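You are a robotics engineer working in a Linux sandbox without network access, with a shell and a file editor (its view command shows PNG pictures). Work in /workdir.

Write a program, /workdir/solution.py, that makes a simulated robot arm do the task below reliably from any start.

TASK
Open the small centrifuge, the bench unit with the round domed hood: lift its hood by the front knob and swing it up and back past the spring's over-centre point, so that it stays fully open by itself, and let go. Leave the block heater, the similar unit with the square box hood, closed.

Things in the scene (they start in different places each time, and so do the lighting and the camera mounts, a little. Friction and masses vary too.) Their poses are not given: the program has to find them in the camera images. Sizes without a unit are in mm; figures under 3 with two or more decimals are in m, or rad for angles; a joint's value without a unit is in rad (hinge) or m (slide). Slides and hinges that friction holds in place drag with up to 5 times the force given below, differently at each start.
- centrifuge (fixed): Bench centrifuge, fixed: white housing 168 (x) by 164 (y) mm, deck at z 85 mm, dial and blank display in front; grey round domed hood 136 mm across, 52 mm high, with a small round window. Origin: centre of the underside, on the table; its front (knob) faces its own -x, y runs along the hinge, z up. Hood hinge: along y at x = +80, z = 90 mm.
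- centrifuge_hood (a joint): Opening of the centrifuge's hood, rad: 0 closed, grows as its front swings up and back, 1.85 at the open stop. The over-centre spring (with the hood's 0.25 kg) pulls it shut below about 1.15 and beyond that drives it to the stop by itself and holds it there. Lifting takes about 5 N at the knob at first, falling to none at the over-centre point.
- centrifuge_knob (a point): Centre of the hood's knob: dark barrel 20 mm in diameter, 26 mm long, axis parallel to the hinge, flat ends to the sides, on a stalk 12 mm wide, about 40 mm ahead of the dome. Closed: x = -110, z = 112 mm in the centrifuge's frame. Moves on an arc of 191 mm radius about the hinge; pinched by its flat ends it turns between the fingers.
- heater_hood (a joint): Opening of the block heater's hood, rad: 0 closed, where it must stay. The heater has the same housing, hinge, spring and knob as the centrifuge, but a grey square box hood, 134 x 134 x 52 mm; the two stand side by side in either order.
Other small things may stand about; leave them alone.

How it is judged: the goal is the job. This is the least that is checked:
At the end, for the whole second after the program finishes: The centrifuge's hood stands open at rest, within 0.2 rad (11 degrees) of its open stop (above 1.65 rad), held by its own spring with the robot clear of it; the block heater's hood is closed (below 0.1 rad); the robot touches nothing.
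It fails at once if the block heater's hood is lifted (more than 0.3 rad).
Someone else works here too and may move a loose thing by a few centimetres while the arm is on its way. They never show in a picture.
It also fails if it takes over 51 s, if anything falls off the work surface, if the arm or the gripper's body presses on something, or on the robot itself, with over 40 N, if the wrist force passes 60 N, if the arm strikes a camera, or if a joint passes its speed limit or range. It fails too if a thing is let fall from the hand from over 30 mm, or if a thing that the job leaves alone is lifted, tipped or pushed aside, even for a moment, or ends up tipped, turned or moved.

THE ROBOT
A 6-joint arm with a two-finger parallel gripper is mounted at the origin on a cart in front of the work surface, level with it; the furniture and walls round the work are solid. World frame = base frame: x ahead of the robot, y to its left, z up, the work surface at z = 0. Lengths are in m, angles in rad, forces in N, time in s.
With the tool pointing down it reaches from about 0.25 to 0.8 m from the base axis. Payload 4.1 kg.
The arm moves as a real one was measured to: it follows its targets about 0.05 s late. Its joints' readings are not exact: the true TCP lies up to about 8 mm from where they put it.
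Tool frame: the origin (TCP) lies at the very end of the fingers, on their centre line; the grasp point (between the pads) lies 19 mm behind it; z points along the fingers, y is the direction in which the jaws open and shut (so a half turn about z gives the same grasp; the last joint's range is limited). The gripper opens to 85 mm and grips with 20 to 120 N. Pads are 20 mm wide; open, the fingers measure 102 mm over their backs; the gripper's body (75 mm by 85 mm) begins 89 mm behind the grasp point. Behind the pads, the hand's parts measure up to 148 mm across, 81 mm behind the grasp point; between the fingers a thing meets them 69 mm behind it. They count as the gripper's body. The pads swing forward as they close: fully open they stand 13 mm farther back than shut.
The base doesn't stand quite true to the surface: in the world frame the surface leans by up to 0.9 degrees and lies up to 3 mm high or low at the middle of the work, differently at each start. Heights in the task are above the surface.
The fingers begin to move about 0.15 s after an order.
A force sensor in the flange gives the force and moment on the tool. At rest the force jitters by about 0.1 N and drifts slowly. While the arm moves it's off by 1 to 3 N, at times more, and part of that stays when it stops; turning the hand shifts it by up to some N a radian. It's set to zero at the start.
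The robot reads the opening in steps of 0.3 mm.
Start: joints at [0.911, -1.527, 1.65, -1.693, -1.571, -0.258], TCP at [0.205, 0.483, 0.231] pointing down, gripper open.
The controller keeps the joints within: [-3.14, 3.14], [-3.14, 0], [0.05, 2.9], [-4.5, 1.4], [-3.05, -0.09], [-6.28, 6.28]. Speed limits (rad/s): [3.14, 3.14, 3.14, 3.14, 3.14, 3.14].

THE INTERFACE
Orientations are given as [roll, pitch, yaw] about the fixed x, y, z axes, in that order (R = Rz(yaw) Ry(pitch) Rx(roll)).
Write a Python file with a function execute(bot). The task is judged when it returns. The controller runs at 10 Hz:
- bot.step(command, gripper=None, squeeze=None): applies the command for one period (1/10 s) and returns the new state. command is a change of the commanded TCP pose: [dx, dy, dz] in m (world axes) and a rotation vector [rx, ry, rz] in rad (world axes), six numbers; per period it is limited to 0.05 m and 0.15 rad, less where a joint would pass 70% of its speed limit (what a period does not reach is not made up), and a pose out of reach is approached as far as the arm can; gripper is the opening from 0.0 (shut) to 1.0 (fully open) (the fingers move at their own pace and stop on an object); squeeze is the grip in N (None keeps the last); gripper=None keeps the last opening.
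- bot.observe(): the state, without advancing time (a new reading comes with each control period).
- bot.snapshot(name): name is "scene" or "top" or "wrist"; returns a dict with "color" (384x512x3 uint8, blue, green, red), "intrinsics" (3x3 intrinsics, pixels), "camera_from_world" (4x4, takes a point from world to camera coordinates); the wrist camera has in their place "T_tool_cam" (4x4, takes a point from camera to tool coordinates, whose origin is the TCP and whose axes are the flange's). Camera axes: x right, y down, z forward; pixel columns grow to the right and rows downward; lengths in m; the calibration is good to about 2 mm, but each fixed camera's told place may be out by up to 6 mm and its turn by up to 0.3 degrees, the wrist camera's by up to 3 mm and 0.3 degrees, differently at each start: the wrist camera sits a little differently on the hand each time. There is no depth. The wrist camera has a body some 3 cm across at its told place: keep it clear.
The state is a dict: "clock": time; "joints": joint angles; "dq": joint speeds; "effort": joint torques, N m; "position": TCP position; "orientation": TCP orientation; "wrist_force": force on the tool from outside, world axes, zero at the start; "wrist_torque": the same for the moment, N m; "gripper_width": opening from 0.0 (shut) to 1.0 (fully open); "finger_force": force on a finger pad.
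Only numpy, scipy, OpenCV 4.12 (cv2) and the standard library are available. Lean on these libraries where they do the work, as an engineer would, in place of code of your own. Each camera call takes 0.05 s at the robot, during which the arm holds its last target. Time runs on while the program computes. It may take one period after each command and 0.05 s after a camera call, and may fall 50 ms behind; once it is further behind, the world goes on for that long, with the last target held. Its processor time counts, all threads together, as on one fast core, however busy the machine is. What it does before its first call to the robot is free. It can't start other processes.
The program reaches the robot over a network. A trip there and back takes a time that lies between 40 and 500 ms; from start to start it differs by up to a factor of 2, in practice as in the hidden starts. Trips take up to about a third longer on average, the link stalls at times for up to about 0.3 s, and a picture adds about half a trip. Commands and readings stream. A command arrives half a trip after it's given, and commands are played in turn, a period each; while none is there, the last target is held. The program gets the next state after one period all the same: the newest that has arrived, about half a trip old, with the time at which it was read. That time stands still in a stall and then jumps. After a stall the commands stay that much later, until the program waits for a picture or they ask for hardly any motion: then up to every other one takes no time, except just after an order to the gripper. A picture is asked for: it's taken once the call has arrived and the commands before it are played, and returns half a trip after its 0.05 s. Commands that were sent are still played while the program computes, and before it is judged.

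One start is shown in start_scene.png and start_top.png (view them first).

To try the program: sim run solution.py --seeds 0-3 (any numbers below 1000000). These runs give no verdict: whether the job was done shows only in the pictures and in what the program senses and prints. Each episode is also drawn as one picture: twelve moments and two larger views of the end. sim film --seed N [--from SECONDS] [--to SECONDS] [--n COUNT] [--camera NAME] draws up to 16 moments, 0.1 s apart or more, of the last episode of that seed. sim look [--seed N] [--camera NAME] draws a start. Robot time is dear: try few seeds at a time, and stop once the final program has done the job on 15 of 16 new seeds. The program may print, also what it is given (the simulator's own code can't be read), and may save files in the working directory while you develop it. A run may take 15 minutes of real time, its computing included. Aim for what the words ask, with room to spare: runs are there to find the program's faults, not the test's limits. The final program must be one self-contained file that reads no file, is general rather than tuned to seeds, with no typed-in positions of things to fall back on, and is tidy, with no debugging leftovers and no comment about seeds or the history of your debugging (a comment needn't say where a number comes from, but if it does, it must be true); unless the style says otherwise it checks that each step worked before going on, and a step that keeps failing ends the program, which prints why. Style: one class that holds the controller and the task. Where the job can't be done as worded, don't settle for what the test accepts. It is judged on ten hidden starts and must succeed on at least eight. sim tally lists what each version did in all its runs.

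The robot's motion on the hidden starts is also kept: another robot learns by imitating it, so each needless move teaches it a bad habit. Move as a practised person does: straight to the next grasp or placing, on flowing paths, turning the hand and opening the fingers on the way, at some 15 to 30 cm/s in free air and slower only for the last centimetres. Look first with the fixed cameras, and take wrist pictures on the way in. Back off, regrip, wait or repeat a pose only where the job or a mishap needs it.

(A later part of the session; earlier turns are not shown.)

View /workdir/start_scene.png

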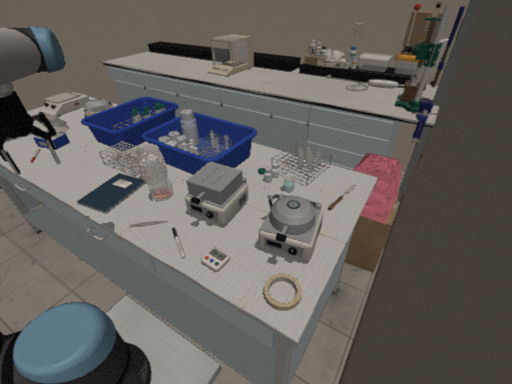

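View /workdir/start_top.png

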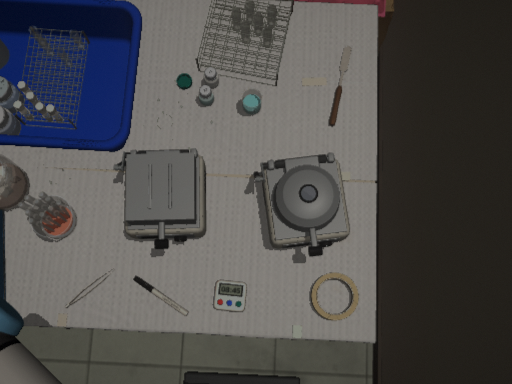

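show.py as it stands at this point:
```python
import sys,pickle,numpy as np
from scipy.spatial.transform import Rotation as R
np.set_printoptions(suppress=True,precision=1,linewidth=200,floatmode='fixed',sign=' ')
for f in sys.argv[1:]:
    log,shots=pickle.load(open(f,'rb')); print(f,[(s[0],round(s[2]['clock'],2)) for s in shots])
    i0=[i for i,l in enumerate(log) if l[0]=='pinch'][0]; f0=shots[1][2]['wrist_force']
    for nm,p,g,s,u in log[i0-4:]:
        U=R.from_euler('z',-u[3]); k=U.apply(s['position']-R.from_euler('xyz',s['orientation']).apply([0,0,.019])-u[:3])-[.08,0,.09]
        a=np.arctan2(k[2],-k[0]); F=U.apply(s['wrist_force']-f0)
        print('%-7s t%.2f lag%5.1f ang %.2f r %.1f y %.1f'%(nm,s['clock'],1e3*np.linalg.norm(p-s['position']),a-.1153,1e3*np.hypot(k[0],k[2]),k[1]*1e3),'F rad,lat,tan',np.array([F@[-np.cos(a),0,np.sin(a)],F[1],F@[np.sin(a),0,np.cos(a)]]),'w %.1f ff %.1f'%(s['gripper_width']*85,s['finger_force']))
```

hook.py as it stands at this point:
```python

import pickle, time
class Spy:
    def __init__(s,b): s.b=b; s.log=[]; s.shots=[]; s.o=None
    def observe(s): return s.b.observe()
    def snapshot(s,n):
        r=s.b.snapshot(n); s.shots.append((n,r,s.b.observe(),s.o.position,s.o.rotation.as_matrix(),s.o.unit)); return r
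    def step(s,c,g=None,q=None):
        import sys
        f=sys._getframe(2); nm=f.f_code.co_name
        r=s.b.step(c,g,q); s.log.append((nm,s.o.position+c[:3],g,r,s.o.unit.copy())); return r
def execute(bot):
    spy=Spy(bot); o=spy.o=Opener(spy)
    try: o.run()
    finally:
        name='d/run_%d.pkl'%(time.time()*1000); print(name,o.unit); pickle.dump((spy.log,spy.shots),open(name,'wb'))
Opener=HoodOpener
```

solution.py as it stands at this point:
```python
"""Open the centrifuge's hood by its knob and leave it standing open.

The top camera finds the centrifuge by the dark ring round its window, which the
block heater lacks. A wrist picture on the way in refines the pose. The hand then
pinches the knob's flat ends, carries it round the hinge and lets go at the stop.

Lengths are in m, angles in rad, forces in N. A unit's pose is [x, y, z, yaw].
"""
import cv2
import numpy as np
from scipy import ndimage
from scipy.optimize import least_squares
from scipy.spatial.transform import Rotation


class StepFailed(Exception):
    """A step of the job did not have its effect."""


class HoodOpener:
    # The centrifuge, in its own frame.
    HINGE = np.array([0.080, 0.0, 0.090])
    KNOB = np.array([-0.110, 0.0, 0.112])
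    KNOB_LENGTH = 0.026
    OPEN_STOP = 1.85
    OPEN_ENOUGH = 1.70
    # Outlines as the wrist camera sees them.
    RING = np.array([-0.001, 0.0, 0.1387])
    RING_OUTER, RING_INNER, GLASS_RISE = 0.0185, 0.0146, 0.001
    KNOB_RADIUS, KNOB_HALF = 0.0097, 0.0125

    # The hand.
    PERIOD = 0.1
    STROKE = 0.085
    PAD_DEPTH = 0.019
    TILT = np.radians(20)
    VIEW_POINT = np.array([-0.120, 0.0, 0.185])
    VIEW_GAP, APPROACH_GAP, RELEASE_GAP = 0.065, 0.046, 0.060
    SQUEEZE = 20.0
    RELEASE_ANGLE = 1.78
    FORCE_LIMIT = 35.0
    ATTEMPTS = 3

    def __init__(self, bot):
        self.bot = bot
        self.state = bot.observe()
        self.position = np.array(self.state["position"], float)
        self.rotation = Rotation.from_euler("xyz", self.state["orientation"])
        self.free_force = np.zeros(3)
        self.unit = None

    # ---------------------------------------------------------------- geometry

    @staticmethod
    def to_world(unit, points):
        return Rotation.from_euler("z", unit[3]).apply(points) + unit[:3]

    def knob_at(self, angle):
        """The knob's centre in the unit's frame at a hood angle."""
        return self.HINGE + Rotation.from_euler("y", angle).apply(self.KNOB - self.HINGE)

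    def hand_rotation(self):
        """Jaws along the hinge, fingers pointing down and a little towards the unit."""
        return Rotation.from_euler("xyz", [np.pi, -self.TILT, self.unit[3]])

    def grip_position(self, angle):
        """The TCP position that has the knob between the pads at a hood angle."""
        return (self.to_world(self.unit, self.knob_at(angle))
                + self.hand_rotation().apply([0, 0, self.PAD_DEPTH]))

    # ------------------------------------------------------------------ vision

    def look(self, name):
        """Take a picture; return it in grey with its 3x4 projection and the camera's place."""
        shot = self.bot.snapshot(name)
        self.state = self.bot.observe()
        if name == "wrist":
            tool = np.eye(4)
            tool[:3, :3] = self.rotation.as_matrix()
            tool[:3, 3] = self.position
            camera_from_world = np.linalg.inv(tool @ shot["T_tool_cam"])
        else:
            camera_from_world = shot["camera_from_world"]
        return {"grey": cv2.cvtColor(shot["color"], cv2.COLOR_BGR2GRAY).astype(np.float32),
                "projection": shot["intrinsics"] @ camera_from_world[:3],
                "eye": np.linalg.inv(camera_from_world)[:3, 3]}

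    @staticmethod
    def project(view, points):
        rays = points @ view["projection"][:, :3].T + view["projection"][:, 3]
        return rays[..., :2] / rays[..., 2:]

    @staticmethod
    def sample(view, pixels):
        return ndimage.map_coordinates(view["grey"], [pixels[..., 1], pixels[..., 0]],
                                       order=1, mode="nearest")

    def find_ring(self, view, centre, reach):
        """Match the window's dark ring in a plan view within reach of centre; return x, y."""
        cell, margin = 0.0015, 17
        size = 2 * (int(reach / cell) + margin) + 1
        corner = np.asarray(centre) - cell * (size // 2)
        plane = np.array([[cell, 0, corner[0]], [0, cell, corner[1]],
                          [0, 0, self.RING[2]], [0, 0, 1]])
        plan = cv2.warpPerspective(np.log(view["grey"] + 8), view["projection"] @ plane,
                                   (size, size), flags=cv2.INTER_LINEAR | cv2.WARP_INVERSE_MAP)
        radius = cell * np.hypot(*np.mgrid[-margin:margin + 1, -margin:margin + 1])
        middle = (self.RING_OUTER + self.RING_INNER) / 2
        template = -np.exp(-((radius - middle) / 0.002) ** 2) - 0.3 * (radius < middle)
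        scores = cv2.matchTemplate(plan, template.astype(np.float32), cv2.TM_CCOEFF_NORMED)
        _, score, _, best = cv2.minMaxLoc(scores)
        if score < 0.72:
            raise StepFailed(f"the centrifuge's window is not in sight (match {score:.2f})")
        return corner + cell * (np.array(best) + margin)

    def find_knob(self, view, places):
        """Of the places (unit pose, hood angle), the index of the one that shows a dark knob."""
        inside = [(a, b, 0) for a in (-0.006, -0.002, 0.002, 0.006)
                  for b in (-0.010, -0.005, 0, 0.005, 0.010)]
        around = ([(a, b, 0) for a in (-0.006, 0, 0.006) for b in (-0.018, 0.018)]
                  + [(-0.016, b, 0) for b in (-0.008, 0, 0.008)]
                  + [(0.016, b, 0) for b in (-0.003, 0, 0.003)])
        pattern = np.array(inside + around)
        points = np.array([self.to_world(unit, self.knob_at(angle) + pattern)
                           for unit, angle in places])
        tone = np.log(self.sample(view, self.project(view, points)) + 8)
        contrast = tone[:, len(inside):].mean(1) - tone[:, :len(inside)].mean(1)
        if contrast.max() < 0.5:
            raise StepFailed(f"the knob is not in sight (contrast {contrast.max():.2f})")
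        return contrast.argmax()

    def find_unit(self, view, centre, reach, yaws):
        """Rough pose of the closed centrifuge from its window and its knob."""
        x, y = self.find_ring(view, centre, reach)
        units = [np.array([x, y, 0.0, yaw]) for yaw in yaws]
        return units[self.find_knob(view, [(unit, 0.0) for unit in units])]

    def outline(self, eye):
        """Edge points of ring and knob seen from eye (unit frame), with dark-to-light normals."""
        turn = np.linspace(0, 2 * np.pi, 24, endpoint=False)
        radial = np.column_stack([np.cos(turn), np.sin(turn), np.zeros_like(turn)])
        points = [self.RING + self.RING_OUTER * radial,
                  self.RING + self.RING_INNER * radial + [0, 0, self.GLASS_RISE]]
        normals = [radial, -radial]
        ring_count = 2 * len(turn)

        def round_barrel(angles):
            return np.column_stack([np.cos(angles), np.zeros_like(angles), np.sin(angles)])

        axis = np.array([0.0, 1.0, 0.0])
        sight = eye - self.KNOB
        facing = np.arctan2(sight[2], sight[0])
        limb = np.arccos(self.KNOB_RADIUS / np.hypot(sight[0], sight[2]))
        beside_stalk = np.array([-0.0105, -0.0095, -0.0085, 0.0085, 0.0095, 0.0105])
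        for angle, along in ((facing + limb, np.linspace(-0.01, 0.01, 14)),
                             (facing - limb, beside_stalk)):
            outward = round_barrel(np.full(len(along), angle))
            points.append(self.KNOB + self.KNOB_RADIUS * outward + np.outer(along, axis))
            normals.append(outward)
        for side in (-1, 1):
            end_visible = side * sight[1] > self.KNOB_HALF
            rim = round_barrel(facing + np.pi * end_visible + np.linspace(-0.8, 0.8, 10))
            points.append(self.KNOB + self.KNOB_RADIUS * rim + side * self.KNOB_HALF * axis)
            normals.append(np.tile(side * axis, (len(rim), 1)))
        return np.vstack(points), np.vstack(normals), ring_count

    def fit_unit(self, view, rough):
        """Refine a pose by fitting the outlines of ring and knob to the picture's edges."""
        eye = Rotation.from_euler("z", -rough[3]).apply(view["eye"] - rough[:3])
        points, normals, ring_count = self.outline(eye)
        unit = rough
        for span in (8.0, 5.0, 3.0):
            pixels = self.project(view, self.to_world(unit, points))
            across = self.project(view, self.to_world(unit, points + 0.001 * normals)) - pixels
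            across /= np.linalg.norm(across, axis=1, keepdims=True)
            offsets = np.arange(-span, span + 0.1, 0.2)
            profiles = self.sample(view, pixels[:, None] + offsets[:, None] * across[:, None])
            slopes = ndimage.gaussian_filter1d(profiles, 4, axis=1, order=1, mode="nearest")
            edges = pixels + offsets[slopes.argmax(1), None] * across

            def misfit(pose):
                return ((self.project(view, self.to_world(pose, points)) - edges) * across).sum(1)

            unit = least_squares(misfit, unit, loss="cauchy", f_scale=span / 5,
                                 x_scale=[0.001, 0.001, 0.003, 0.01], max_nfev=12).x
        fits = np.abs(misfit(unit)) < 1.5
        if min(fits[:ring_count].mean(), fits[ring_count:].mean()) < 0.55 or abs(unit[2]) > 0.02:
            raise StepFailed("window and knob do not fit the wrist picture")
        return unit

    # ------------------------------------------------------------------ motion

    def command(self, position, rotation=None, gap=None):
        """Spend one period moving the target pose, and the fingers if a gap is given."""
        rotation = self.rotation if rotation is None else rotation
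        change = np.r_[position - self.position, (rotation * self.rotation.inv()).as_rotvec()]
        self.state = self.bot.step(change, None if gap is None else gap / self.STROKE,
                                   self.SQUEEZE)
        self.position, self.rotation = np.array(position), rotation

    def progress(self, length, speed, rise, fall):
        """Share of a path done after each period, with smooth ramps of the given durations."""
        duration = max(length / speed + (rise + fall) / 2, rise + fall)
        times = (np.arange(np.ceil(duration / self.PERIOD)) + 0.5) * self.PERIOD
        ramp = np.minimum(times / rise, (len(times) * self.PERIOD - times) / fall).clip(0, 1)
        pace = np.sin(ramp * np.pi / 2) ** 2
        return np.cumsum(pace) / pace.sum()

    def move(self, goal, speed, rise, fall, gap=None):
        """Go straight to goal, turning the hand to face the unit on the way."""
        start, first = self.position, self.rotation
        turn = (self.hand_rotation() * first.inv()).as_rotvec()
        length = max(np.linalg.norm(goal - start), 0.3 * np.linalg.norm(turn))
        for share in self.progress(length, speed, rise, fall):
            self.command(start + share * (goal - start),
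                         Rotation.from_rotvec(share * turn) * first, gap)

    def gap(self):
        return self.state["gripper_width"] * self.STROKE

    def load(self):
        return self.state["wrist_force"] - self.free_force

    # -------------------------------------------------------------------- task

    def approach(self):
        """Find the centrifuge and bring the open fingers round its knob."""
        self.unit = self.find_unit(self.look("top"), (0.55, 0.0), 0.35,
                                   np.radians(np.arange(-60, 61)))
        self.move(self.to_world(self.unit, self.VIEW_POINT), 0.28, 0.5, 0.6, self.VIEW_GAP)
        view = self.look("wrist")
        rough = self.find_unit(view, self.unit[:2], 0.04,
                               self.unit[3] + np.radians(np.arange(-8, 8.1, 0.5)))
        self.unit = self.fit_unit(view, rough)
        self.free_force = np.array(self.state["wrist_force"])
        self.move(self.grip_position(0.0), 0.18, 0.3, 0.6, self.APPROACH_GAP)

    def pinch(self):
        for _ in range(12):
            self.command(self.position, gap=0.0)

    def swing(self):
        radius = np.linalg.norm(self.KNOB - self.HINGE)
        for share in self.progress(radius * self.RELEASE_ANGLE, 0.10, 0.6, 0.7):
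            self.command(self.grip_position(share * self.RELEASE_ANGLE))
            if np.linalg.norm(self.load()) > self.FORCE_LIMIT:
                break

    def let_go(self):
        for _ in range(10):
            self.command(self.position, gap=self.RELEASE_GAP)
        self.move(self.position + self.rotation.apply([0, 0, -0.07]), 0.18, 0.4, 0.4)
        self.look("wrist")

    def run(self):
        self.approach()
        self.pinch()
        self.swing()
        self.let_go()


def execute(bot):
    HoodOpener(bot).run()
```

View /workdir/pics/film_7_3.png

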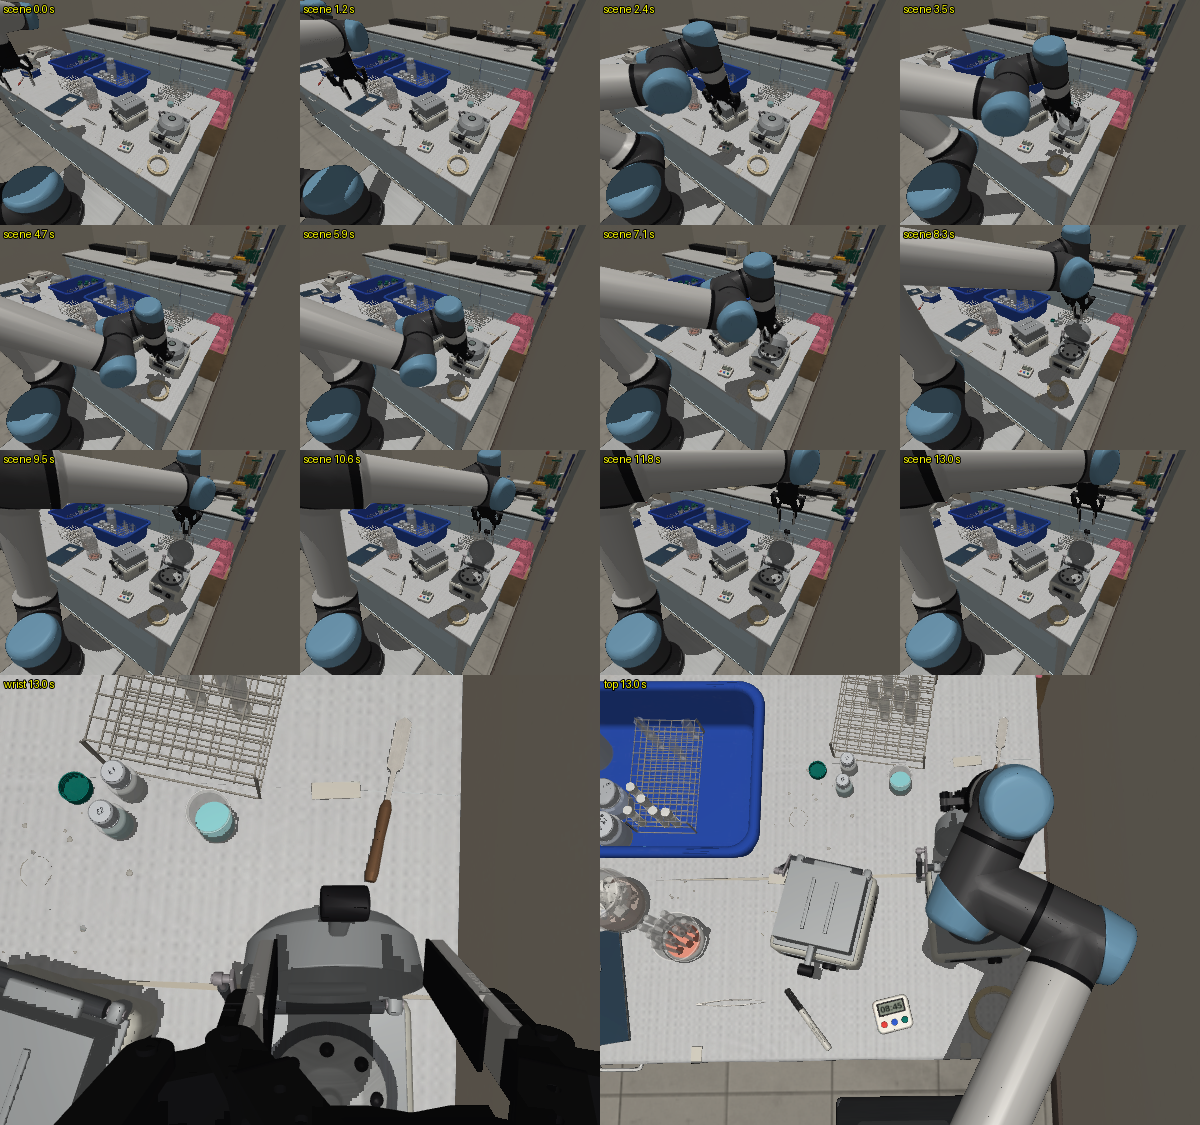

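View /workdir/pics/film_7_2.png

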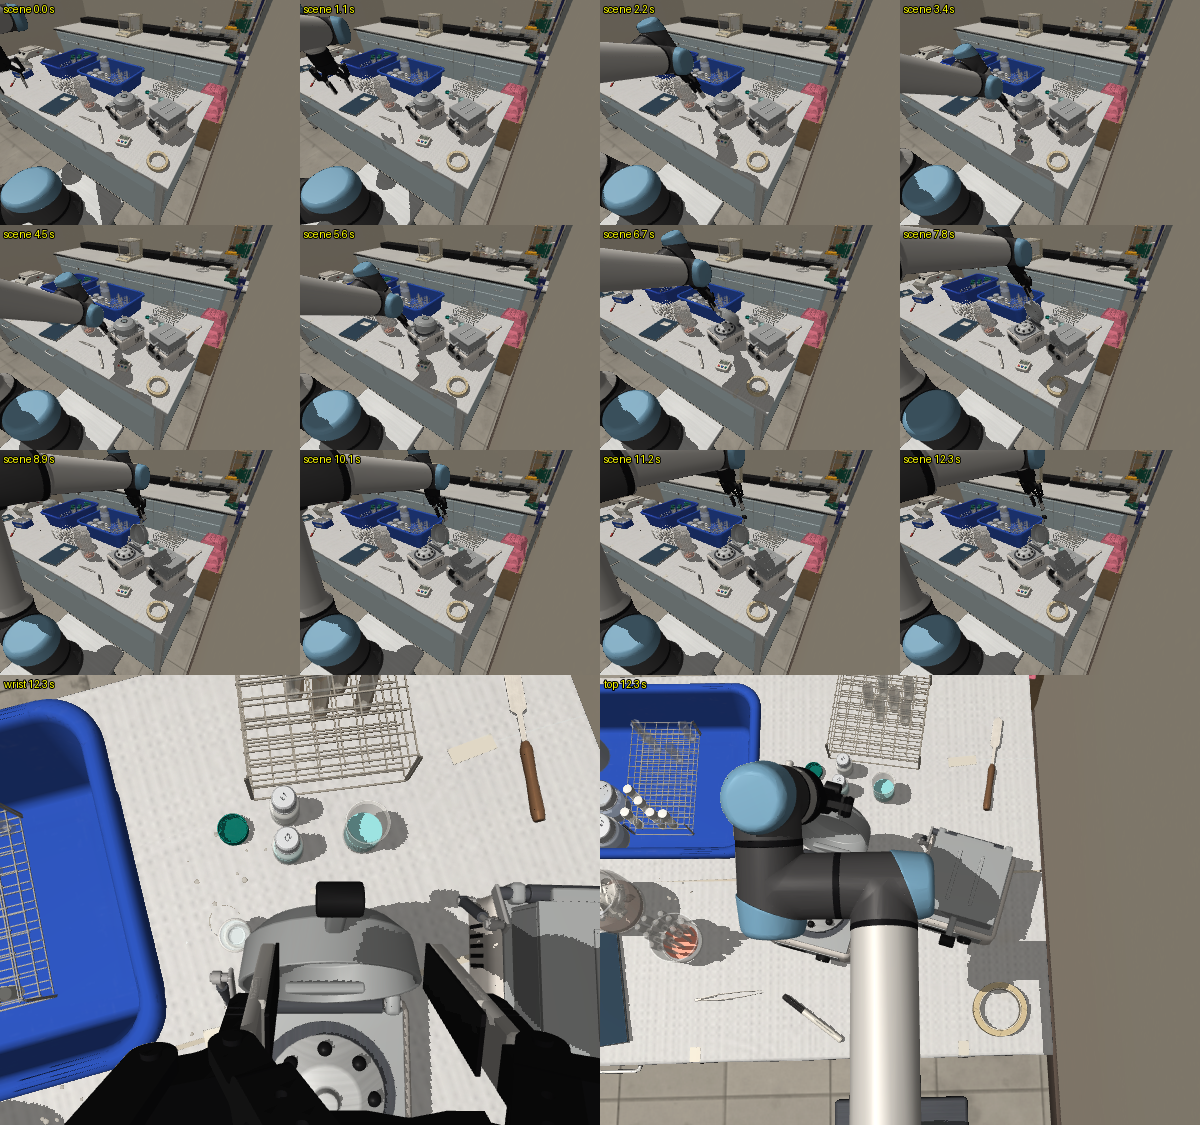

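```bash
cd /workdir; python3 - <<'E'
s=open('solution.py').read()
s=s.replace('''    VIEW_POINT = np.array([-0.120, 0.0, 0.185])
    VIEW_GAP, APPROACH_GAP, RELEASE_GAP = 0.065, 0.046, 0.060
''','''    VIEW_POINT = np.array([-0.107, 0.0, 0.190])
    APPROACH_GAP, RELEASE_GAP = 0.048, 0.065
''').replace('''    FORCE_LIMIT = 35.0
''','''    FORCE_LIMIT = 35.0
    GIVE = 0.00015  # m the swing's path yields per N of side load
''').replace('''    OPEN_STOP = 1.85
''','').replace('''        self.unit = None
''','''        self.unit = None
        self.angle = 0.0
        self.at_knob = False
''')
s=s[:s.index('    def move(self')]+'''    def move(self, goal, speed, rise, fall, via=None, gap=None, guarded=True):
        """Go to goal, bending towards via, and turn the hand to face the unit on the way."""
        via = (self.position + goal) / 2 if via is None else via
        t = np.linspace(0, 1, 100)[:, None]
        path = (1 - t) ** 2 * self.position + 2 * t * (1 - t) * via + t ** 2 * goal
        along = np.r_[0, np.cumsum(np.linalg.norm(np.diff(path, axis=0), axis=1))]
        first = self.rotation
        turn = (self.hand_rotation() * first.inv()).as_rotvec()
        length = max(along[-1], 0.3 * np.linalg.norm(turn))
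        for share in self.progress(length, speed, rise, fall):
            position = np.array([np.interp(share * along[-1], along, axis) for axis in path.T])
            self.command(position, Rotation.from_rotvec(share * turn) * first, gap)
            if guarded:
                self.check_load()

    def swing(self, goal, guarded=True):
        """Carry the knob round the hinge to a hood angle, yielding to the arc it really takes."""
        start, radius = self.angle, np.linalg.norm(self.KNOB - self.HINGE)
        unturn = Rotation.from_euler("z", -self.unit[3])
        wider = aside = 0.0
        for share in self.progress(radius * abs(goal - start), 0.17, 0.6, 0.7):
            # The place where the knob would bear no load, seen from the hinge. Position and
            # force are of the same age, so the link's delay does not build up an overshoot.
            eased = (self.state["position"] + self.GIVE * self.load()
                     - self.rotation.apply([0, 0, self.PAD_DEPTH]))
            x, y, z = unturn.apply(eased - self.unit[:3]) - self.HINGE
            wider += 0.35 * (np.clip(np.hypot(x, z) - radius, -0.012, 0.012) - wider)
            aside += 0.35 * (np.clip(y, -0.015, 0.015) - aside)

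            self.angle = start + share * (goal - start)
            outward = (self.knob_at(self.angle) - self.HINGE) / radius
            self.command(self.grip_position(self.angle)
                         + unturn.inv().apply(wider * outward + [0, aside, 0]))
            if guarded:
                self.check_load()
                if not self.holding():
                    raise StepFailed("the knob slipped from the fingers")

    def set_fingers(self, gap, done):
        """Order a gap and hold still until done() or for two seconds; return whether done."""
        for _ in range(20):
            self.command(self.position, gap=gap)
            if done():
                return True
        return False

    # ----------------------------------------------------------------- sensing

    def gap(self):
        return self.state["gripper_width"] * self.STROKE

    def holding(self):
        return abs(self.gap() - self.KNOB_LENGTH) < 0.007 and self.state["finger_force"] > 5

    def load(self):
        return self.state["wrist_force"] - self.free_force

    def check_load(self):
        load = np.linalg.norm(self.load())
        if load > self.FORCE_LIMIT:
            raise StepFailed(f"the hand met {load:.0f} N")

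    # -------------------------------------------------------------------- task

    def reach_knob(self):
        """Find the centrifuge and bring the open fingers round its knob."""
        if self.unit is None:
            self.unit = self.find_unit(self.look("top"), self.BENCH_MIDDLE, 0.35,
                                       np.radians(np.arange(-60, 61)))
        above = self.to_world(self.unit, self.VIEW_POINT)
        self.move(above, 0.28, 0.5, 0.6, gap=self.STROKE,
                  via=np.r_[above[:2], max(above[2], self.position[2])])
        view = self.look("wrist")
        self.free_force = np.array(self.state["wrist_force"])
        self.unit = self.find_unit(view, self.unit[:2], 0.04,
                                   self.unit[3] + np.radians(np.arange(-8, 8.1, 0.5)))
        self.unit = self.fit_unit(view, self.unit)
        self.angle, self.at_knob = 0.0, True
        self.move(self.grip_position(0.0), 0.18, 0.3, 0.6, gap=self.APPROACH_GAP)

    def pinch(self):
        self.set_fingers(0.0, lambda: self.holding() or self.gap() < 0.015)
        if not self.holding():
            raise StepFailed(f"the fingers missed the knob (gap {1000 * self.gap():.0f} mm)")

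    def let_go(self):
        """Open the fingers and draw them back from the knob."""
        if not self.set_fingers(self.RELEASE_GAP, lambda: self.gap() > self.KNOB_LENGTH + 0.006):
            raise StepFailed("the fingers do not open")
        self.move(self.position + self.rotation.apply([0, 0, -0.07]), 0.18, 0.4, 0.4,
                  guarded=False)
        self.at_knob = False

    def check_open(self):
        """Read the hood's angle from where the wrist camera sees the knob."""
        angles = np.arange(1.4, 2.0, 0.01)
        angle = angles[self.find_knob(self.look("wrist"), [(self.unit, a) for a in angles])]
        if angle < self.OPEN_ENOUGH:
            raise StepFailed(f"the hood stands at only {angle:.2f} rad")
        print(f"The centrifuge's hood stands open at {angle:.2f} rad.")

    def back_off(self):
        """After a mishap, lower a hood that would drop, and free the hand."""
        if self.holding() and self.angle < self.SELF_OPENING:
            self.swing(0.0, guarded=False)
        self.let_go()

    def attempt(self):
        """One go at the job, picking up from the mishap of the last one if there was any."""
        if self.at_knob:
            self.back_off()
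            if self.angle >= self.SELF_OPENING:
                self.check_open()
                return
        self.reach_knob()
        self.pinch()
        self.swing(self.RELEASE_ANGLE)
        self.let_go()
        self.check_open()

    def run(self):
        for number in range(1, self.ATTEMPTS + 1):
            try:
                self.attempt()
                return
            except StepFailed as failure:
                print(f"Attempt {number} failed: {failure}.")
            if self.state["clock"] > self.LAST_START:
                break
        print("Giving up: the hood is not known to be open.")
        if self.at_knob:
            try:
                self.back_off()
            except StepFailed as failure:
                print(f"Cannot back off: {failure}.")


def execute(bot):
    HoodOpener(bot).run()
'''
s=s.replace('''    OPEN_ENOUGH = 1.70
''','''    SELF_OPENING = 1.30  # safely past the over-centre point
    OPEN_ENOUGH = 1.72
''').replace('''    ATTEMPTS = 3
''','''
    # The job.
    BENCH_MIDDLE = (0.55, 0.0)  # centre of the area searched in the top picture
    ATTEMPTS = 3
    LAST_START = 32.0  # s; a later attempt might not end in time
''')
open('solution.py','w').write(s)
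E
sed -i "s/f=sys._getframe(2); nm=f.f_code.co_name/f=sys._getframe(2); nm=f.f_code.co_name; nm=f.f_back.f_code.co_name if nm=='set_fingers' else nm/" hook.py
mkdir -p d/old; mv d/run_* d/old; cat solution.py hook.py > dev.py; sim run dev.py --seeds 3,20,25; python3 show.py d/run_*
```

```text
seed 3: ran (10.27 s)
  peaks (forces smoothed over 0.04 s; joint_speed as a share of its limit): {'wrist_N': 12.53, 'joint_speed': 0.31}
  printed:
    The centrifuge's hood stands open at 1.82 rad.
    d/run_1799213353897.pkl [ 0.53238376 -0.13199342 -0.00396527  0.06532407]
seed 20: ran (10.23 s)
  peaks (forces smoothed over 0.04 s; joint_speed as a share of its limit): {'wrist_N': 12.4, 'joint_speed': 0.29}
  printed:
    The centrifuge's hood stands open at 1.86 rad.
    d/run_1799213353420.pkl [ 0.5579432  -0.14820316  0.00188161  0.02764805]
seed 25: ran (9.15 s)
  peaks (forces smoothed over 0.04 s; joint_speed as a share of its limit): {'wrist_N': 26.92, 'joint_speed': 0.21}
  printed:
    The centrifuge's hood stands open at 1.85 rad.
    d/run_1799213353500.pkl [ 0.53806494  0.12652081 -0.00060277 -0.07878581]
seed 3 drawn, picture: /workdir/pics/film_10_3.png
seed 20 drawn, picture: /workdir/pics/film_10_20.png
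seed 25 drawn, picture: /workdir/pics/film_10_25.png
3 run
d/run_1799213353420.pkl [('top', 0.12), ('wrist', 3.53), ('wrist', 8.91)]
move    t4.24 lag 12.6 ang 0.11 r 194.9 y -3.4 F rad,lat,tan [-0.6 -0.9 -1.5] w 48.1 ff 0.0
move    t4.33 lag  8.4 ang 0.06 r 192.9 y -1.7 F rad,lat,tan [ 0.0 -0.1 -1.9] w 48.1 ff 0.0
move    t4.42 lag  4.1 ang 0.02 r 191.9 y -0.6 F rad,lat,tan [-0.3 -0.4 -0.6] w 48.1 ff 0.0
move    t4.53 lag  0.7 ang 0.00 r 191.4 y -0.1 F rad,lat,tan [ 0.0  0.7 -0.4] w 48.1 ff 0.0
pinch   t4.63 lag  0.1 ang -0.00 r 191.3 y 0.0 F rad,lat,tan [ 0.1 -0.8 -0.7] w 48.1 ff 0.0
pinch   t4.72 lag  0.0 ang -0.00 r 191.3 y 0.0 F rad,lat,tan [ 0.1 -1.0 -0.5] w 48.1 ff 0.0
pinch   t4.83 lag  0.0 ang -0.00 r 191.3 y 0.0 F rad,lat,tan [-0.2 -0.8 -0.5] w 38.3 ff 0.0
pinch   t4.93 lag  0.2 ang 0.00 r 191.3 y -0.2 F rad,lat,tan [ 8.3 -1.9  6.4] w 24.7 ff 22.4
swing   t5.03 lag  0.4 ang 0.00 r 191.3 y -0.2 F rad,lat,tan [ 3.9 -1.4  2.5] w 24.7 ff 22.1
swing   t5.12 lag  2.4 ang 0.00 r 191.5 y -0.2 F rad,lat,tan [-7.8 -3.2 -4.8] w 24.7 ff 20.9
swing   t5.22 lag  6.8 ang 0.01 r 191.5 y -0.2 F rad,lat,tan [-10.7  -3.8  -5.8] w 24.7 ff 20.6
swing   t5.33 lag 12.0 ang 0.04 r 191.4 y -0.3 F rad,lat,tan [-4.6 -2.5 -6.9] w 24.7 ff 20.9
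swing   t5.43 lag 17.2 ang 0.09 r 191.3 y -0.3 F rad,lat,tan [ 2.5  0.7 -7.7] w 24.7 ff 21.2
swing   t5.53 lag 20.3 ang 0.15 r 191.1 y -0.3 F rad,lat,tan [ 3.8  0.6 -6.5] w 24.7 ff 21.2
swing   t5.63 lag 20.8 ang 0.24 r 191.1 y -0.3 F rad,lat,tan [-2.3 -0.0 -5.8] w 24.7 ff 20.9
swing   t5.73 lag 20.6 ang 0.33 r 191.2 y -0.2 F rad,lat,tan [-4.6 -1.3 -6.3] w 24.7 ff 20.7
swing   t5.83 lag 20.7 ang 0.41 r 191.1 y -0.2 F rad,lat,tan [-0.8 -0.7 -6.6] w 24.7 ff 21.1
swing   t5.93 lag 20.7 ang 0.50 r 191.0 y -0.3 F rad,lat,tan [ 4.3  0.7 -6.4] w 24.7 ff 21.6
swing   t6.04 lag 19.2 ang 0.59 r 191.0 y -0.3 F rad,lat,tan [ 2.7  0.4 -6.4] w 24.7 ff 21.5
swing   t6.13 lag 20.5 ang 0.67 r 191.1 y -0.3 F rad,lat,tan [-1.3 -0.6 -4.7] w 24.7 ff 21.2
swing   t6.24 lag 19.0 ang 0.77 r 191.1 y -0.3 F rad,lat,tan [ 2.0  0.0 -3.7] w 24.7 ff 21.5
swing   t6.33 lag 20.2 ang 0.85 r 191.2 y -0.4 F rad,lat,tan [ 5.1 -0.6 -4.7] w 24.7 ff 21.9
swing   t6.43 lag 20.1 ang 0.94 r 191.3 y -0.5 F rad,lat,tan [ 3.5 -1.3 -4.5] w 24.7 ff 21.8
swing   t6.53 lag 20.1 ang 1.02 r 191.5 y -0.5 F rad,lat,tan [ 0.1 -1.0 -3.7] w 24.7 ff 21.8
swing   t6.62 lag 21.4 ang 1.10 r 191.7 y -0.6 F rad,lat,tan [ 2.0  0.4 -2.6] w 24.7 ff 21.9
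swing   t6.73 lag 19.9 ang 1.20 r 191.9 y -0.7 F rad,lat,tan [ 2.8  0.1 -3.1] w 24.7 ff 22.2
swing   t6.83 lag 21.2 ang 1.28 r 192.1 y -0.8 F rad,lat,tan [ 3.2 -0.5 -2.4] w 24.7 ff 22.2
swing   t6.93 lag 19.8 ang 1.37 r 192.4 y -0.9 F rad,lat,tan [ 3.0 -2.3 -2.3] w 24.7 ff 22.3
swing   t7.04 lag 18.3 ang 1.47 r 192.7 y -1.1 F rad,lat,tan [ 5.1 -1.8 -1.0] w 24.7 ff 22.4
swing   t7.13 lag 18.1 ang 1.55 r 192.9 y -1.2 F rad,lat,tan [ 3.9 -2.6 -0.3] w 24.7 ff 22.4
swing   t7.23 lag 14.9 ang 1.62 r 193.3 y -1.4 F rad,lat,tan [ 3.2 -0.9  1.5] w 24.7 ff 22.5
swing   t7.34 lag  9.8 ang 1.69 r 193.6 y -1.5 F rad,lat,tan [ 3.4 -1.0  0.9] w 24.7 ff 22.6
swing   t7.44 lag  5.7 ang 1.74 r 193.8 y -1.6 F rad,lat,tan [ 3.5 -1.6  2.6] w 24.7 ff 22.6
swing   t7.53 lag  2.7 ang 1.76 r 194.0 y -1.7 F rad,lat,tan [ 2.3 -2.1  1.6] w 24.7 ff 22.5
swing   t7.63 lag  0.5 ang 1.78 r 194.1 y -1.7 F rad,lat,tan [ 1.0 -1.3  2.0] w 24.7 ff 22.4
let_go  t7.73 lag  0.1 ang 1.78 r 194.1 y -1.7 F rad,lat,tan [ 0.3 -0.3  0.7] w 24.7 ff 22.4
let_go  t7.83 lag  0.2 ang 1.78 r 194.1 y -1.7 F rad,lat,tan [ 0.3 -0.1  1.3] w 24.7 ff 22.3
let_go  t7.92 lag  0.1 ang 1.78 r 194.0 y -1.7 F rad,lat,tan [-1.2 -0.3 -0.1] w 33.1 ff 0.0
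move    t8.03 lag  0.7 ang 1.78 r 194.0 y -1.7 F rad,lat,tan [-0.7 -0.2 -0.1] w 48.1 ff 0.0
move    t8.12 lag  5.6 ang 1.78 r 194.3 y -1.8 F rad,lat,tan [-0.9 -0.3  0.0] w 63.1 ff 0.0
move    t8.24 lag 12.7 ang 1.76 r 198.2 y -1.7 F rad,lat,tan [-1.8 -0.5  1.0] w 65.1 ff 0.0
move    t8.32 lag 20.6 ang 1.74 r 205.3 y -1.7 F rad,lat,tan [-0.5  0.2 -0.2] w 65.1 ff 0.0
move    t8.43 lag 21.9 ang 1.69 r 218.2 y -1.7 F rad,lat,tan [-1.1 -0.5  0.2] w 65.1 ff 0.0
move    t8.53 lag 15.5 ang 1.65 r 233.8 y -1.8 F rad,lat,tan [-2.3 -0.8 -0.9] w 65.1 ff 0.0
move    t8.63 lag  7.6 ang 1.62 r 245.4 y -1.8 F rad,lat,tan [-0.7 -0.2 -1.0] w 65.1 ff 0.0
move    t8.73 lag  1.4 ang 1.61 r 251.4 y -1.8 F rad,lat,tan [-1.2 -0.7 -0.6] w 65.1 ff 0.0
d/run_1799213353500.pkl [('top', 0.11), ('wrist', 2.37), ('wrist', 7.82)]
move    t3.07 lag 12.9 ang 0.11 r 195.4 y -1.7 F rad,lat,tan [-1.3 -0.7 -1.2] w 48.1 ff 0.0
move    t3.17 lag  7.8 ang 0.05 r 193.0 y -0.8 F rad,lat,tan [ 1.1 -0.1 -0.0] w 48.1 ff 0.0
move    t3.27 lag  3.2 ang 0.02 r 191.9 y -0.3 F rad,lat,tan [ 1.0 -1.1 -1.0] w 48.1 ff 0.0
move    t3.36 lag  0.7 ang 0.00 r 191.4 y -0.1 F rad,lat,tan [-0.3 -0.4  0.0] w 48.1 ff 0.0
pinch   t3.47 lag  0.1 ang -0.00 r 191.3 y -0.0 F rad,lat,tan [-0.2 -0.5  0.2] w 48.1 ff 0.0
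pinch   t3.56 lag  0.0 ang -0.00 r 191.3 y 0.0 F rad,lat,tan [ 0.6 -0.2  0.4] w 48.1 ff 0.0
pinch   t3.67 lag  0.0 ang -0.00 r 191.3 y -0.0 F rad,lat,tan [-0.1 -0.2  0.0] w 37.3 ff 0.0
pinch   t3.77 lag  1.7 ang 0.00 r 191.3 y -1.6 F rad,lat,tan [ 20.4 -17.0  15.6] w 24.7 ff 21.7
swing   t3.87 lag  1.1 ang 0.00 r 191.3 y -1.6 F rad,lat,tan [ 13.5 -15.7  10.9] w 24.7 ff 20.9
swing   t3.96 lag  2.3 ang 0.00 r 191.6 y -2.1 F rad,lat,tan [-17.1  -4.3  -5.8] w 24.7 ff 20.3
swing   t4.06 lag  5.8 ang 0.02 r 191.7 y -2.4 F rad,lat,tan [-23.4   3.6  -6.3] w 24.7 ff 20.5
swing   t4.17 lag 11.1 ang 0.04 r 191.3 y -2.4 F rad,lat,tan [-8.4  2.6 -5.8] w 24.7 ff 21.2
swing   t4.27 lag 16.4 ang 0.09 r 190.9 y -2.3 F rad,lat,tan [ 4.1  1.5 -6.6] w 24.7 ff 21.8
swing   t4.37 lag 19.1 ang 0.16 r 190.6 y -2.2 F rad,lat,tan [-0.3 -0.4 -6.0] w 24.7 ff 21.5
swing   t4.47 lag 19.0 ang 0.25 r 190.4 y -2.1 F rad,lat,tan [-12.7   1.6  -5.3] w 24.7 ff 20.7
swing   t4.57 lag 18.8 ang 0.34 r 190.3 y -2.1 F rad,lat,tan [-13.3   2.1  -5.0] w 24.7 ff 20.6
swing   t4.67 lag 19.3 ang 0.42 r 189.9 y -2.0 F rad,lat,tan [ 1.6  0.4 -4.7] w 24.7 ff 21.6
swing   t4.77 lag 19.3 ang 0.51 r 189.5 y -1.9 F rad,lat,tan [ 6.2 -0.7 -4.8] w 24.7 ff 22.1
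swing   t4.87 lag 19.1 ang 0.59 r 189.4 y -1.9 F rad,lat,tan [-7.9  0.1 -4.2] w 24.7 ff 20.9
swing   t4.97 lag 19.2 ang 0.68 r 189.5 y -2.0 F rad,lat,tan [-8.1  2.1 -4.7] w 24.7 ff 20.7
swing   t5.07 lag 18.9 ang 0.77 r 189.2 y -1.9 F rad,lat,tan [ 6.3 -0.4 -4.0] w 24.7 ff 22.0
swing   t5.17 lag 18.5 ang 0.86 r 189.1 y -1.9 F rad,lat,tan [ 7.3 -1.6 -4.0] w 24.7 ff 22.3
swing   t5.27 lag 18.7 ang 0.94 r 189.2 y -1.9 F rad,lat,tan [ 0.2 -0.1 -3.0] w 24.7 ff 21.6
swing   t5.37 lag 18.7 ang 1.03 r 189.3 y -2.0 F rad,lat,tan [-2.7 -0.4 -2.7] w 24.7 ff 21.6
swing   t5.47 lag 18.5 ang 1.12 r 189.4 y -2.0 F rad,lat,tan [ 0.7 -1.9 -1.5] w 24.7 ff 22.0
swing   t5.57 lag 18.2 ang 1.21 r 189.6 y -2.1 F rad,lat,tan [ 4.9 -1.8 -2.4] w 24.7 ff 22.3
swing   t5.67 lag 18.2 ang 1.29 r 189.8 y -2.2 F rad,lat,tan [ 4.8 -0.8 -1.1] w 24.7 ff 22.3
swing   t5.77 lag 18.2 ang 1.38 r 190.0 y -2.3 F rad,lat,tan [ 4.4 -1.0 -0.5] w 24.7 ff 22.3
swing   t5.87 lag 18.0 ang 1.47 r 190.4 y -2.4 F rad,lat,tan [ 4.2 -0.3 -1.8] w 24.7 ff 22.4
swing   t5.97 lag 16.5 ang 1.55 r 190.7 y -2.5 F rad,lat,tan [ 4.6 -0.5  0.5] w 24.7 ff 22.4
swing   t6.07 lag 13.4 ang 1.63 r 191.1 y -2.6 F rad,lat,tan [ 3.2 -0.1 -0.2] w 24.7 ff 22.5
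swing   t6.17 lag  9.5 ang 1.69 r 191.4 y -2.7 F rad,lat,tan [ 5.3 -1.0  1.3] w 24.7 ff 22.5
swing   t6.27 lag  5.5 ang 1.74 r 191.6 y -2.7 F rad,lat,tan [ 4.8 -0.9  1.4] w 24.7 ff 22.5
swing   t6.36 lag  2.6 ang 1.77 r 191.8 y -2.8 F rad,lat,tan [ 3.2 -0.8  2.2] w 24.7 ff 22.4
swing   t6.47 lag  0.3 ang 1.78 r 192.0 y -2.8 F rad,lat,tan [ 1.9 -0.3  0.7] w 24.7 ff 22.3
let_go  t6.56 lag  0.1 ang 1.78 r 192.0 y -2.9 F rad,lat,tan [ 0.6 -0.3  1.1] w 24.7 ff 22.2
let_go  t6.67 lag  0.1 ang 1.78 r 192.0 y -2.9 F rad,lat,tan [ 0.5 -0.5  1.4] w 24.7 ff 22.2
let_go  t6.77 lag  0.1 ang 1.78 r 191.9 y -2.8 F rad,lat,tan [-0.2 -0.7 -0.8] w 35.5 ff 0.0
move    t6.86 lag  0.7 ang 1.78 r 192.0 y -2.8 F rad,lat,tan [ 0.4 -0.6 -0.6] w 49.1 ff 0.0
move    t6.97 lag  5.4 ang 1.78 r 192.5 y -2.8 F rad,lat,tan [-0.7 -0.1  0.3] w 64.4 ff 0.0
move    t7.07 lag 12.7 ang 1.76 r 196.1 y -2.8 F rad,lat,tan [-1.4 -1.1  1.4] w 65.1 ff 0.0
move    t7.17 lag 18.4 ang 1.73 r 205.1 y -2.8 F rad,lat,tan [-1.6 -0.0  2.0] w 65.1 ff 0.0
move    t7.22 lag 26.2 ang 1.70 r 212.5 y -2.8 F rad,lat,tan [ 0.9 -0.7  2.3] w 65.1 ff 0.0
move    t7.22 lag 38.3 ang 1.70 r 212.5 y -2.8 F rad,lat,tan [ 0.9 -0.7  2.3] w 65.1 ff 0.0
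move    t7.47 lag 16.7 ang 1.64 r 235.6 y -2.7 F rad,lat,tan [-0.1 -0.2 -0.1] w 65.1 ff 0.0
move    t7.56 lag 11.1 ang 1.63 r 240.7 y -2.8 F rad,lat,tan [-0.2 -0.1  0.4] w 65.1 ff 0.0
d/run_1799213353897.pkl [('top', 0.13), ('wrist', 3.31), ('wrist', 8.93)]
move    t4.12 lag 12.4 ang 0.10 r 194.7 y -2.2 F rad,lat,tan [-0.9 -0.2 -2.1] w 48.1 ff 0.0
move    t4.22 lag  9.1 ang 0.06 r 193.0 y -1.3 F rad,lat,tan [-1.5 -0.2  0.2] w 48.1 ff 0.0
move    t4.32 lag  4.2 ang 0.02 r 191.9 y -0.4 F rad,lat,tan [-0.3 -0.3 -0.4] w 48.1 ff 0.0
move    t4.42 lag  0.8 ang 0.00 r 191.4 y -0.0 F rad,lat,tan [ 0.3 -0.0 -0.0] w 48.1 ff 0.0
pinch   t4.53 lag  0.1 ang -0.00 r 191.3 y 0.0 F rad,lat,tan [ 0.5 -0.5  0.7] w 48.1 ff 0.0
pinch   t4.62 lag  0.0 ang -0.00 r 191.3 y 0.0 F rad,lat,tan [ 0.6 -0.1  0.2] w 48.1 ff 0.0
pinch   t4.72 lag  0.0 ang -0.00 r 191.3 y -0.0 F rad,lat,tan [ 0.6 -0.1  0.1] w 40.8 ff 0.0
pinch   t4.83 lag  0.2 ang 0.00 r 191.3 y -0.2 F rad,lat,tan [ 8.5 -7.8  7.3] w 24.7 ff 16.3
swing   t4.92 lag  0.4 ang 0.00 r 191.3 y -0.4 F rad,lat,tan [ 4.7 -2.4  3.1] w 24.7 ff 22.1
swing   t5.03 lag  2.4 ang 0.00 r 191.5 y -0.5 F rad,lat,tan [-7.6 -3.0 -5.1] w 24.7 ff 20.9
swing   t5.12 lag  7.0 ang 0.01 r 191.6 y -0.5 F rad,lat,tan [-11.2  -3.1  -5.8] w 24.7 ff 20.7
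swing   t5.22 lag 13.0 ang 0.03 r 191.5 y -0.6 F rad,lat,tan [-4.9 -2.6 -7.4] w 24.7 ff 20.9
swing   t5.33 lag 18.0 ang 0.08 r 191.3 y -0.7 F rad,lat,tan [ 2.4 -2.3 -7.1] w 24.7 ff 21.3
swing   t5.42 lag 22.7 ang 0.14 r 191.3 y -0.8 F rad,lat,tan [ 5.2 -1.2 -6.9] w 24.7 ff 21.4
swing   t5.53 lag 22.3 ang 0.23 r 191.3 y -0.9 F rad,lat,tan [ 0.2 -2.1 -7.5] w 24.7 ff 21.2
swing   t5.62 lag 23.4 ang 0.31 r 191.4 y -1.0 F rad,lat,tan [-3.5 -3.5 -6.8] w 24.7 ff 20.9
swing   t5.72 lag 22.0 ang 0.41 r 191.5 y -1.2 F rad,lat,tan [ 0.4 -3.9 -5.1] w 24.7 ff 21.1
swing   t5.82 lag 23.5 ang 0.48 r 191.4 y -1.4 F rad,lat,tan [ 6.7 -1.8 -6.0] w 24.7 ff 21.8
swing   t5.92 lag 23.5 ang 0.57 r 191.4 y -1.6 F rad,lat,tan [ 8.2 -0.1 -7.2] w 24.7 ff 21.9
swing   t6.02 lag 23.3 ang 0.66 r 191.6 y -1.7 F rad,lat,tan [ 0.3 -2.3 -5.9] w 24.7 ff 21.5
swing   t6.11 lag 24.6 ang 0.74 r 191.8 y -1.9 F rad,lat,tan [-0.3 -3.3 -3.9] w 24.7 ff 21.4
swing   t6.22 lag 21.7 ang 0.84 r 192.0 y -2.1 F rad,lat,tan [ 5.1 -1.7 -5.7] w 24.7 ff 22.0
swing   t6.33 lag 21.5 ang 0.93 r 192.1 y -2.2 F rad,lat,tan [ 7.1 -0.3 -4.6] w 24.7 ff 22.3
swing   t6.41 lag 24.2 ang 1.00 r 192.2 y -2.4 F rad,lat,tan [ 3.9  0.1 -2.3] w 24.7 ff 22.2
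swing   t6.52 lag 22.9 ang 1.10 r 192.5 y -2.5 F rad,lat,tan [ 2.3 -2.0 -3.9] w 24.7 ff 22.0
swing   t6.61 lag 24.2 ang 1.18 r 192.8 y -2.6 F rad,lat,tan [ 4.2 -1.3 -1.3] w 24.7 ff 22.2
swing   t6.72 lag 21.3 ang 1.28 r 193.1 y -2.7 F rad,lat,tan [ 3.2 -0.7 -1.1] w 24.7 ff 22.4
swing   t6.83 lag 21.3 ang 1.37 r 193.3 y -2.8 F rad,lat,tan [ 2.6 -1.6 -1.8] w 24.7 ff 22.4
swing   t6.92 lag 22.5 ang 1.45 r 193.6 y -2.9 F rad,lat,tan [ 4.1 -1.7  0.2] w 24.7 ff 22.5
swing   t7.03 lag 19.5 ang 1.54 r 193.9 y -3.0 F rad,lat,tan [ 3.6 -2.3  0.7] w 24.7 ff 22.6
swing   t7.12 lag 16.1 ang 1.62 r 194.2 y -3.1 F rad,lat,tan [ 2.4 -0.9  1.5] w 24.7 ff 22.6
swing   t7.22 lag 11.6 ang 1.68 r 194.5 y -3.1 F rad,lat,tan [ 3.5 -0.2  2.1] w 24.7 ff 22.7
swing   t7.32 lag  7.6 ang 1.73 r 194.6 y -3.2 F rad,lat,tan [ 2.8 -0.4  0.3] w 24.7 ff 22.7
swing   t7.41 lag  3.8 ang 1.76 r 194.8 y -3.2 F rad,lat,tan [ 1.9 -0.3  1.4] w 24.7 ff 22.6
swing   t7.53 lag  1.3 ang 1.77 r 195.0 y -3.2 F rad,lat,tan [ 1.5 -0.8  1.4] w 24.7 ff 22.6
let_go  t7.62 lag  0.2 ang 1.78 r 195.0 y -3.2 F rad,lat,tan [ 1.1 -0.7  1.8] w 24.7 ff 22.5
let_go  t7.72 lag  0.2 ang 1.78 r 195.0 y -3.2 F rad,lat,tan [ 0.9 -0.6  1.2] w 24.7 ff 22.5
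let_go  t7.81 lag  0.2 ang 1.78 r 195.0 y -3.2 F rad,lat,tan [-2.0 -1.2  1.4] w 25.1 ff 13.6
let_go  t7.92 lag  0.0 ang 1.78 r 194.8 y -3.2 F rad,lat,tan [-0.4 -0.5 -0.1] w 41.8 ff 0.0
move    t8.03 lag  0.7 ang 1.78 r 194.8 y -3.2 F rad,lat,tan [ 0.1 -0.0 -0.0] w 56.8 ff 0.0
move    t8.12 lag  5.9 ang 1.78 r 194.9 y -3.2 F rad,lat,tan [-0.5 -0.7  0.3] w 64.8 ff 0.0
move    t8.22 lag 16.1 ang 1.77 r 196.3 y -3.2 F rad,lat,tan [-1.6  0.0  0.5] w 65.1 ff 0.0
move    t8.32 lag 25.7 ang 1.75 r 202.1 y -3.1 F rad,lat,tan [-1.5 -0.4  0.9] w 65.1 ff 0.0
move    t8.43 lag 28.9 ang 1.71 r 213.1 y -3.2 F rad,lat,tan [-1.1 -1.3  0.7] w 65.1 ff 0.0
move    t8.52 lag 25.3 ang 1.67 r 226.3 y -3.2 F rad,lat,tan [-0.2 -0.3  1.9] w 65.1 ff 0.0
move    t8.62 lag 14.7 ang 1.64 r 240.1 y -3.3 F rad,lat,tan [-0.3  0.2 -0.3] w 65.1 ff 0.0
move    t8.72 lag  4.0 ang 1.62 r 249.9 y -3.3 F rad,lat,tan [-0.4  0.3  0.6] w 65.1 ff 0.0
```

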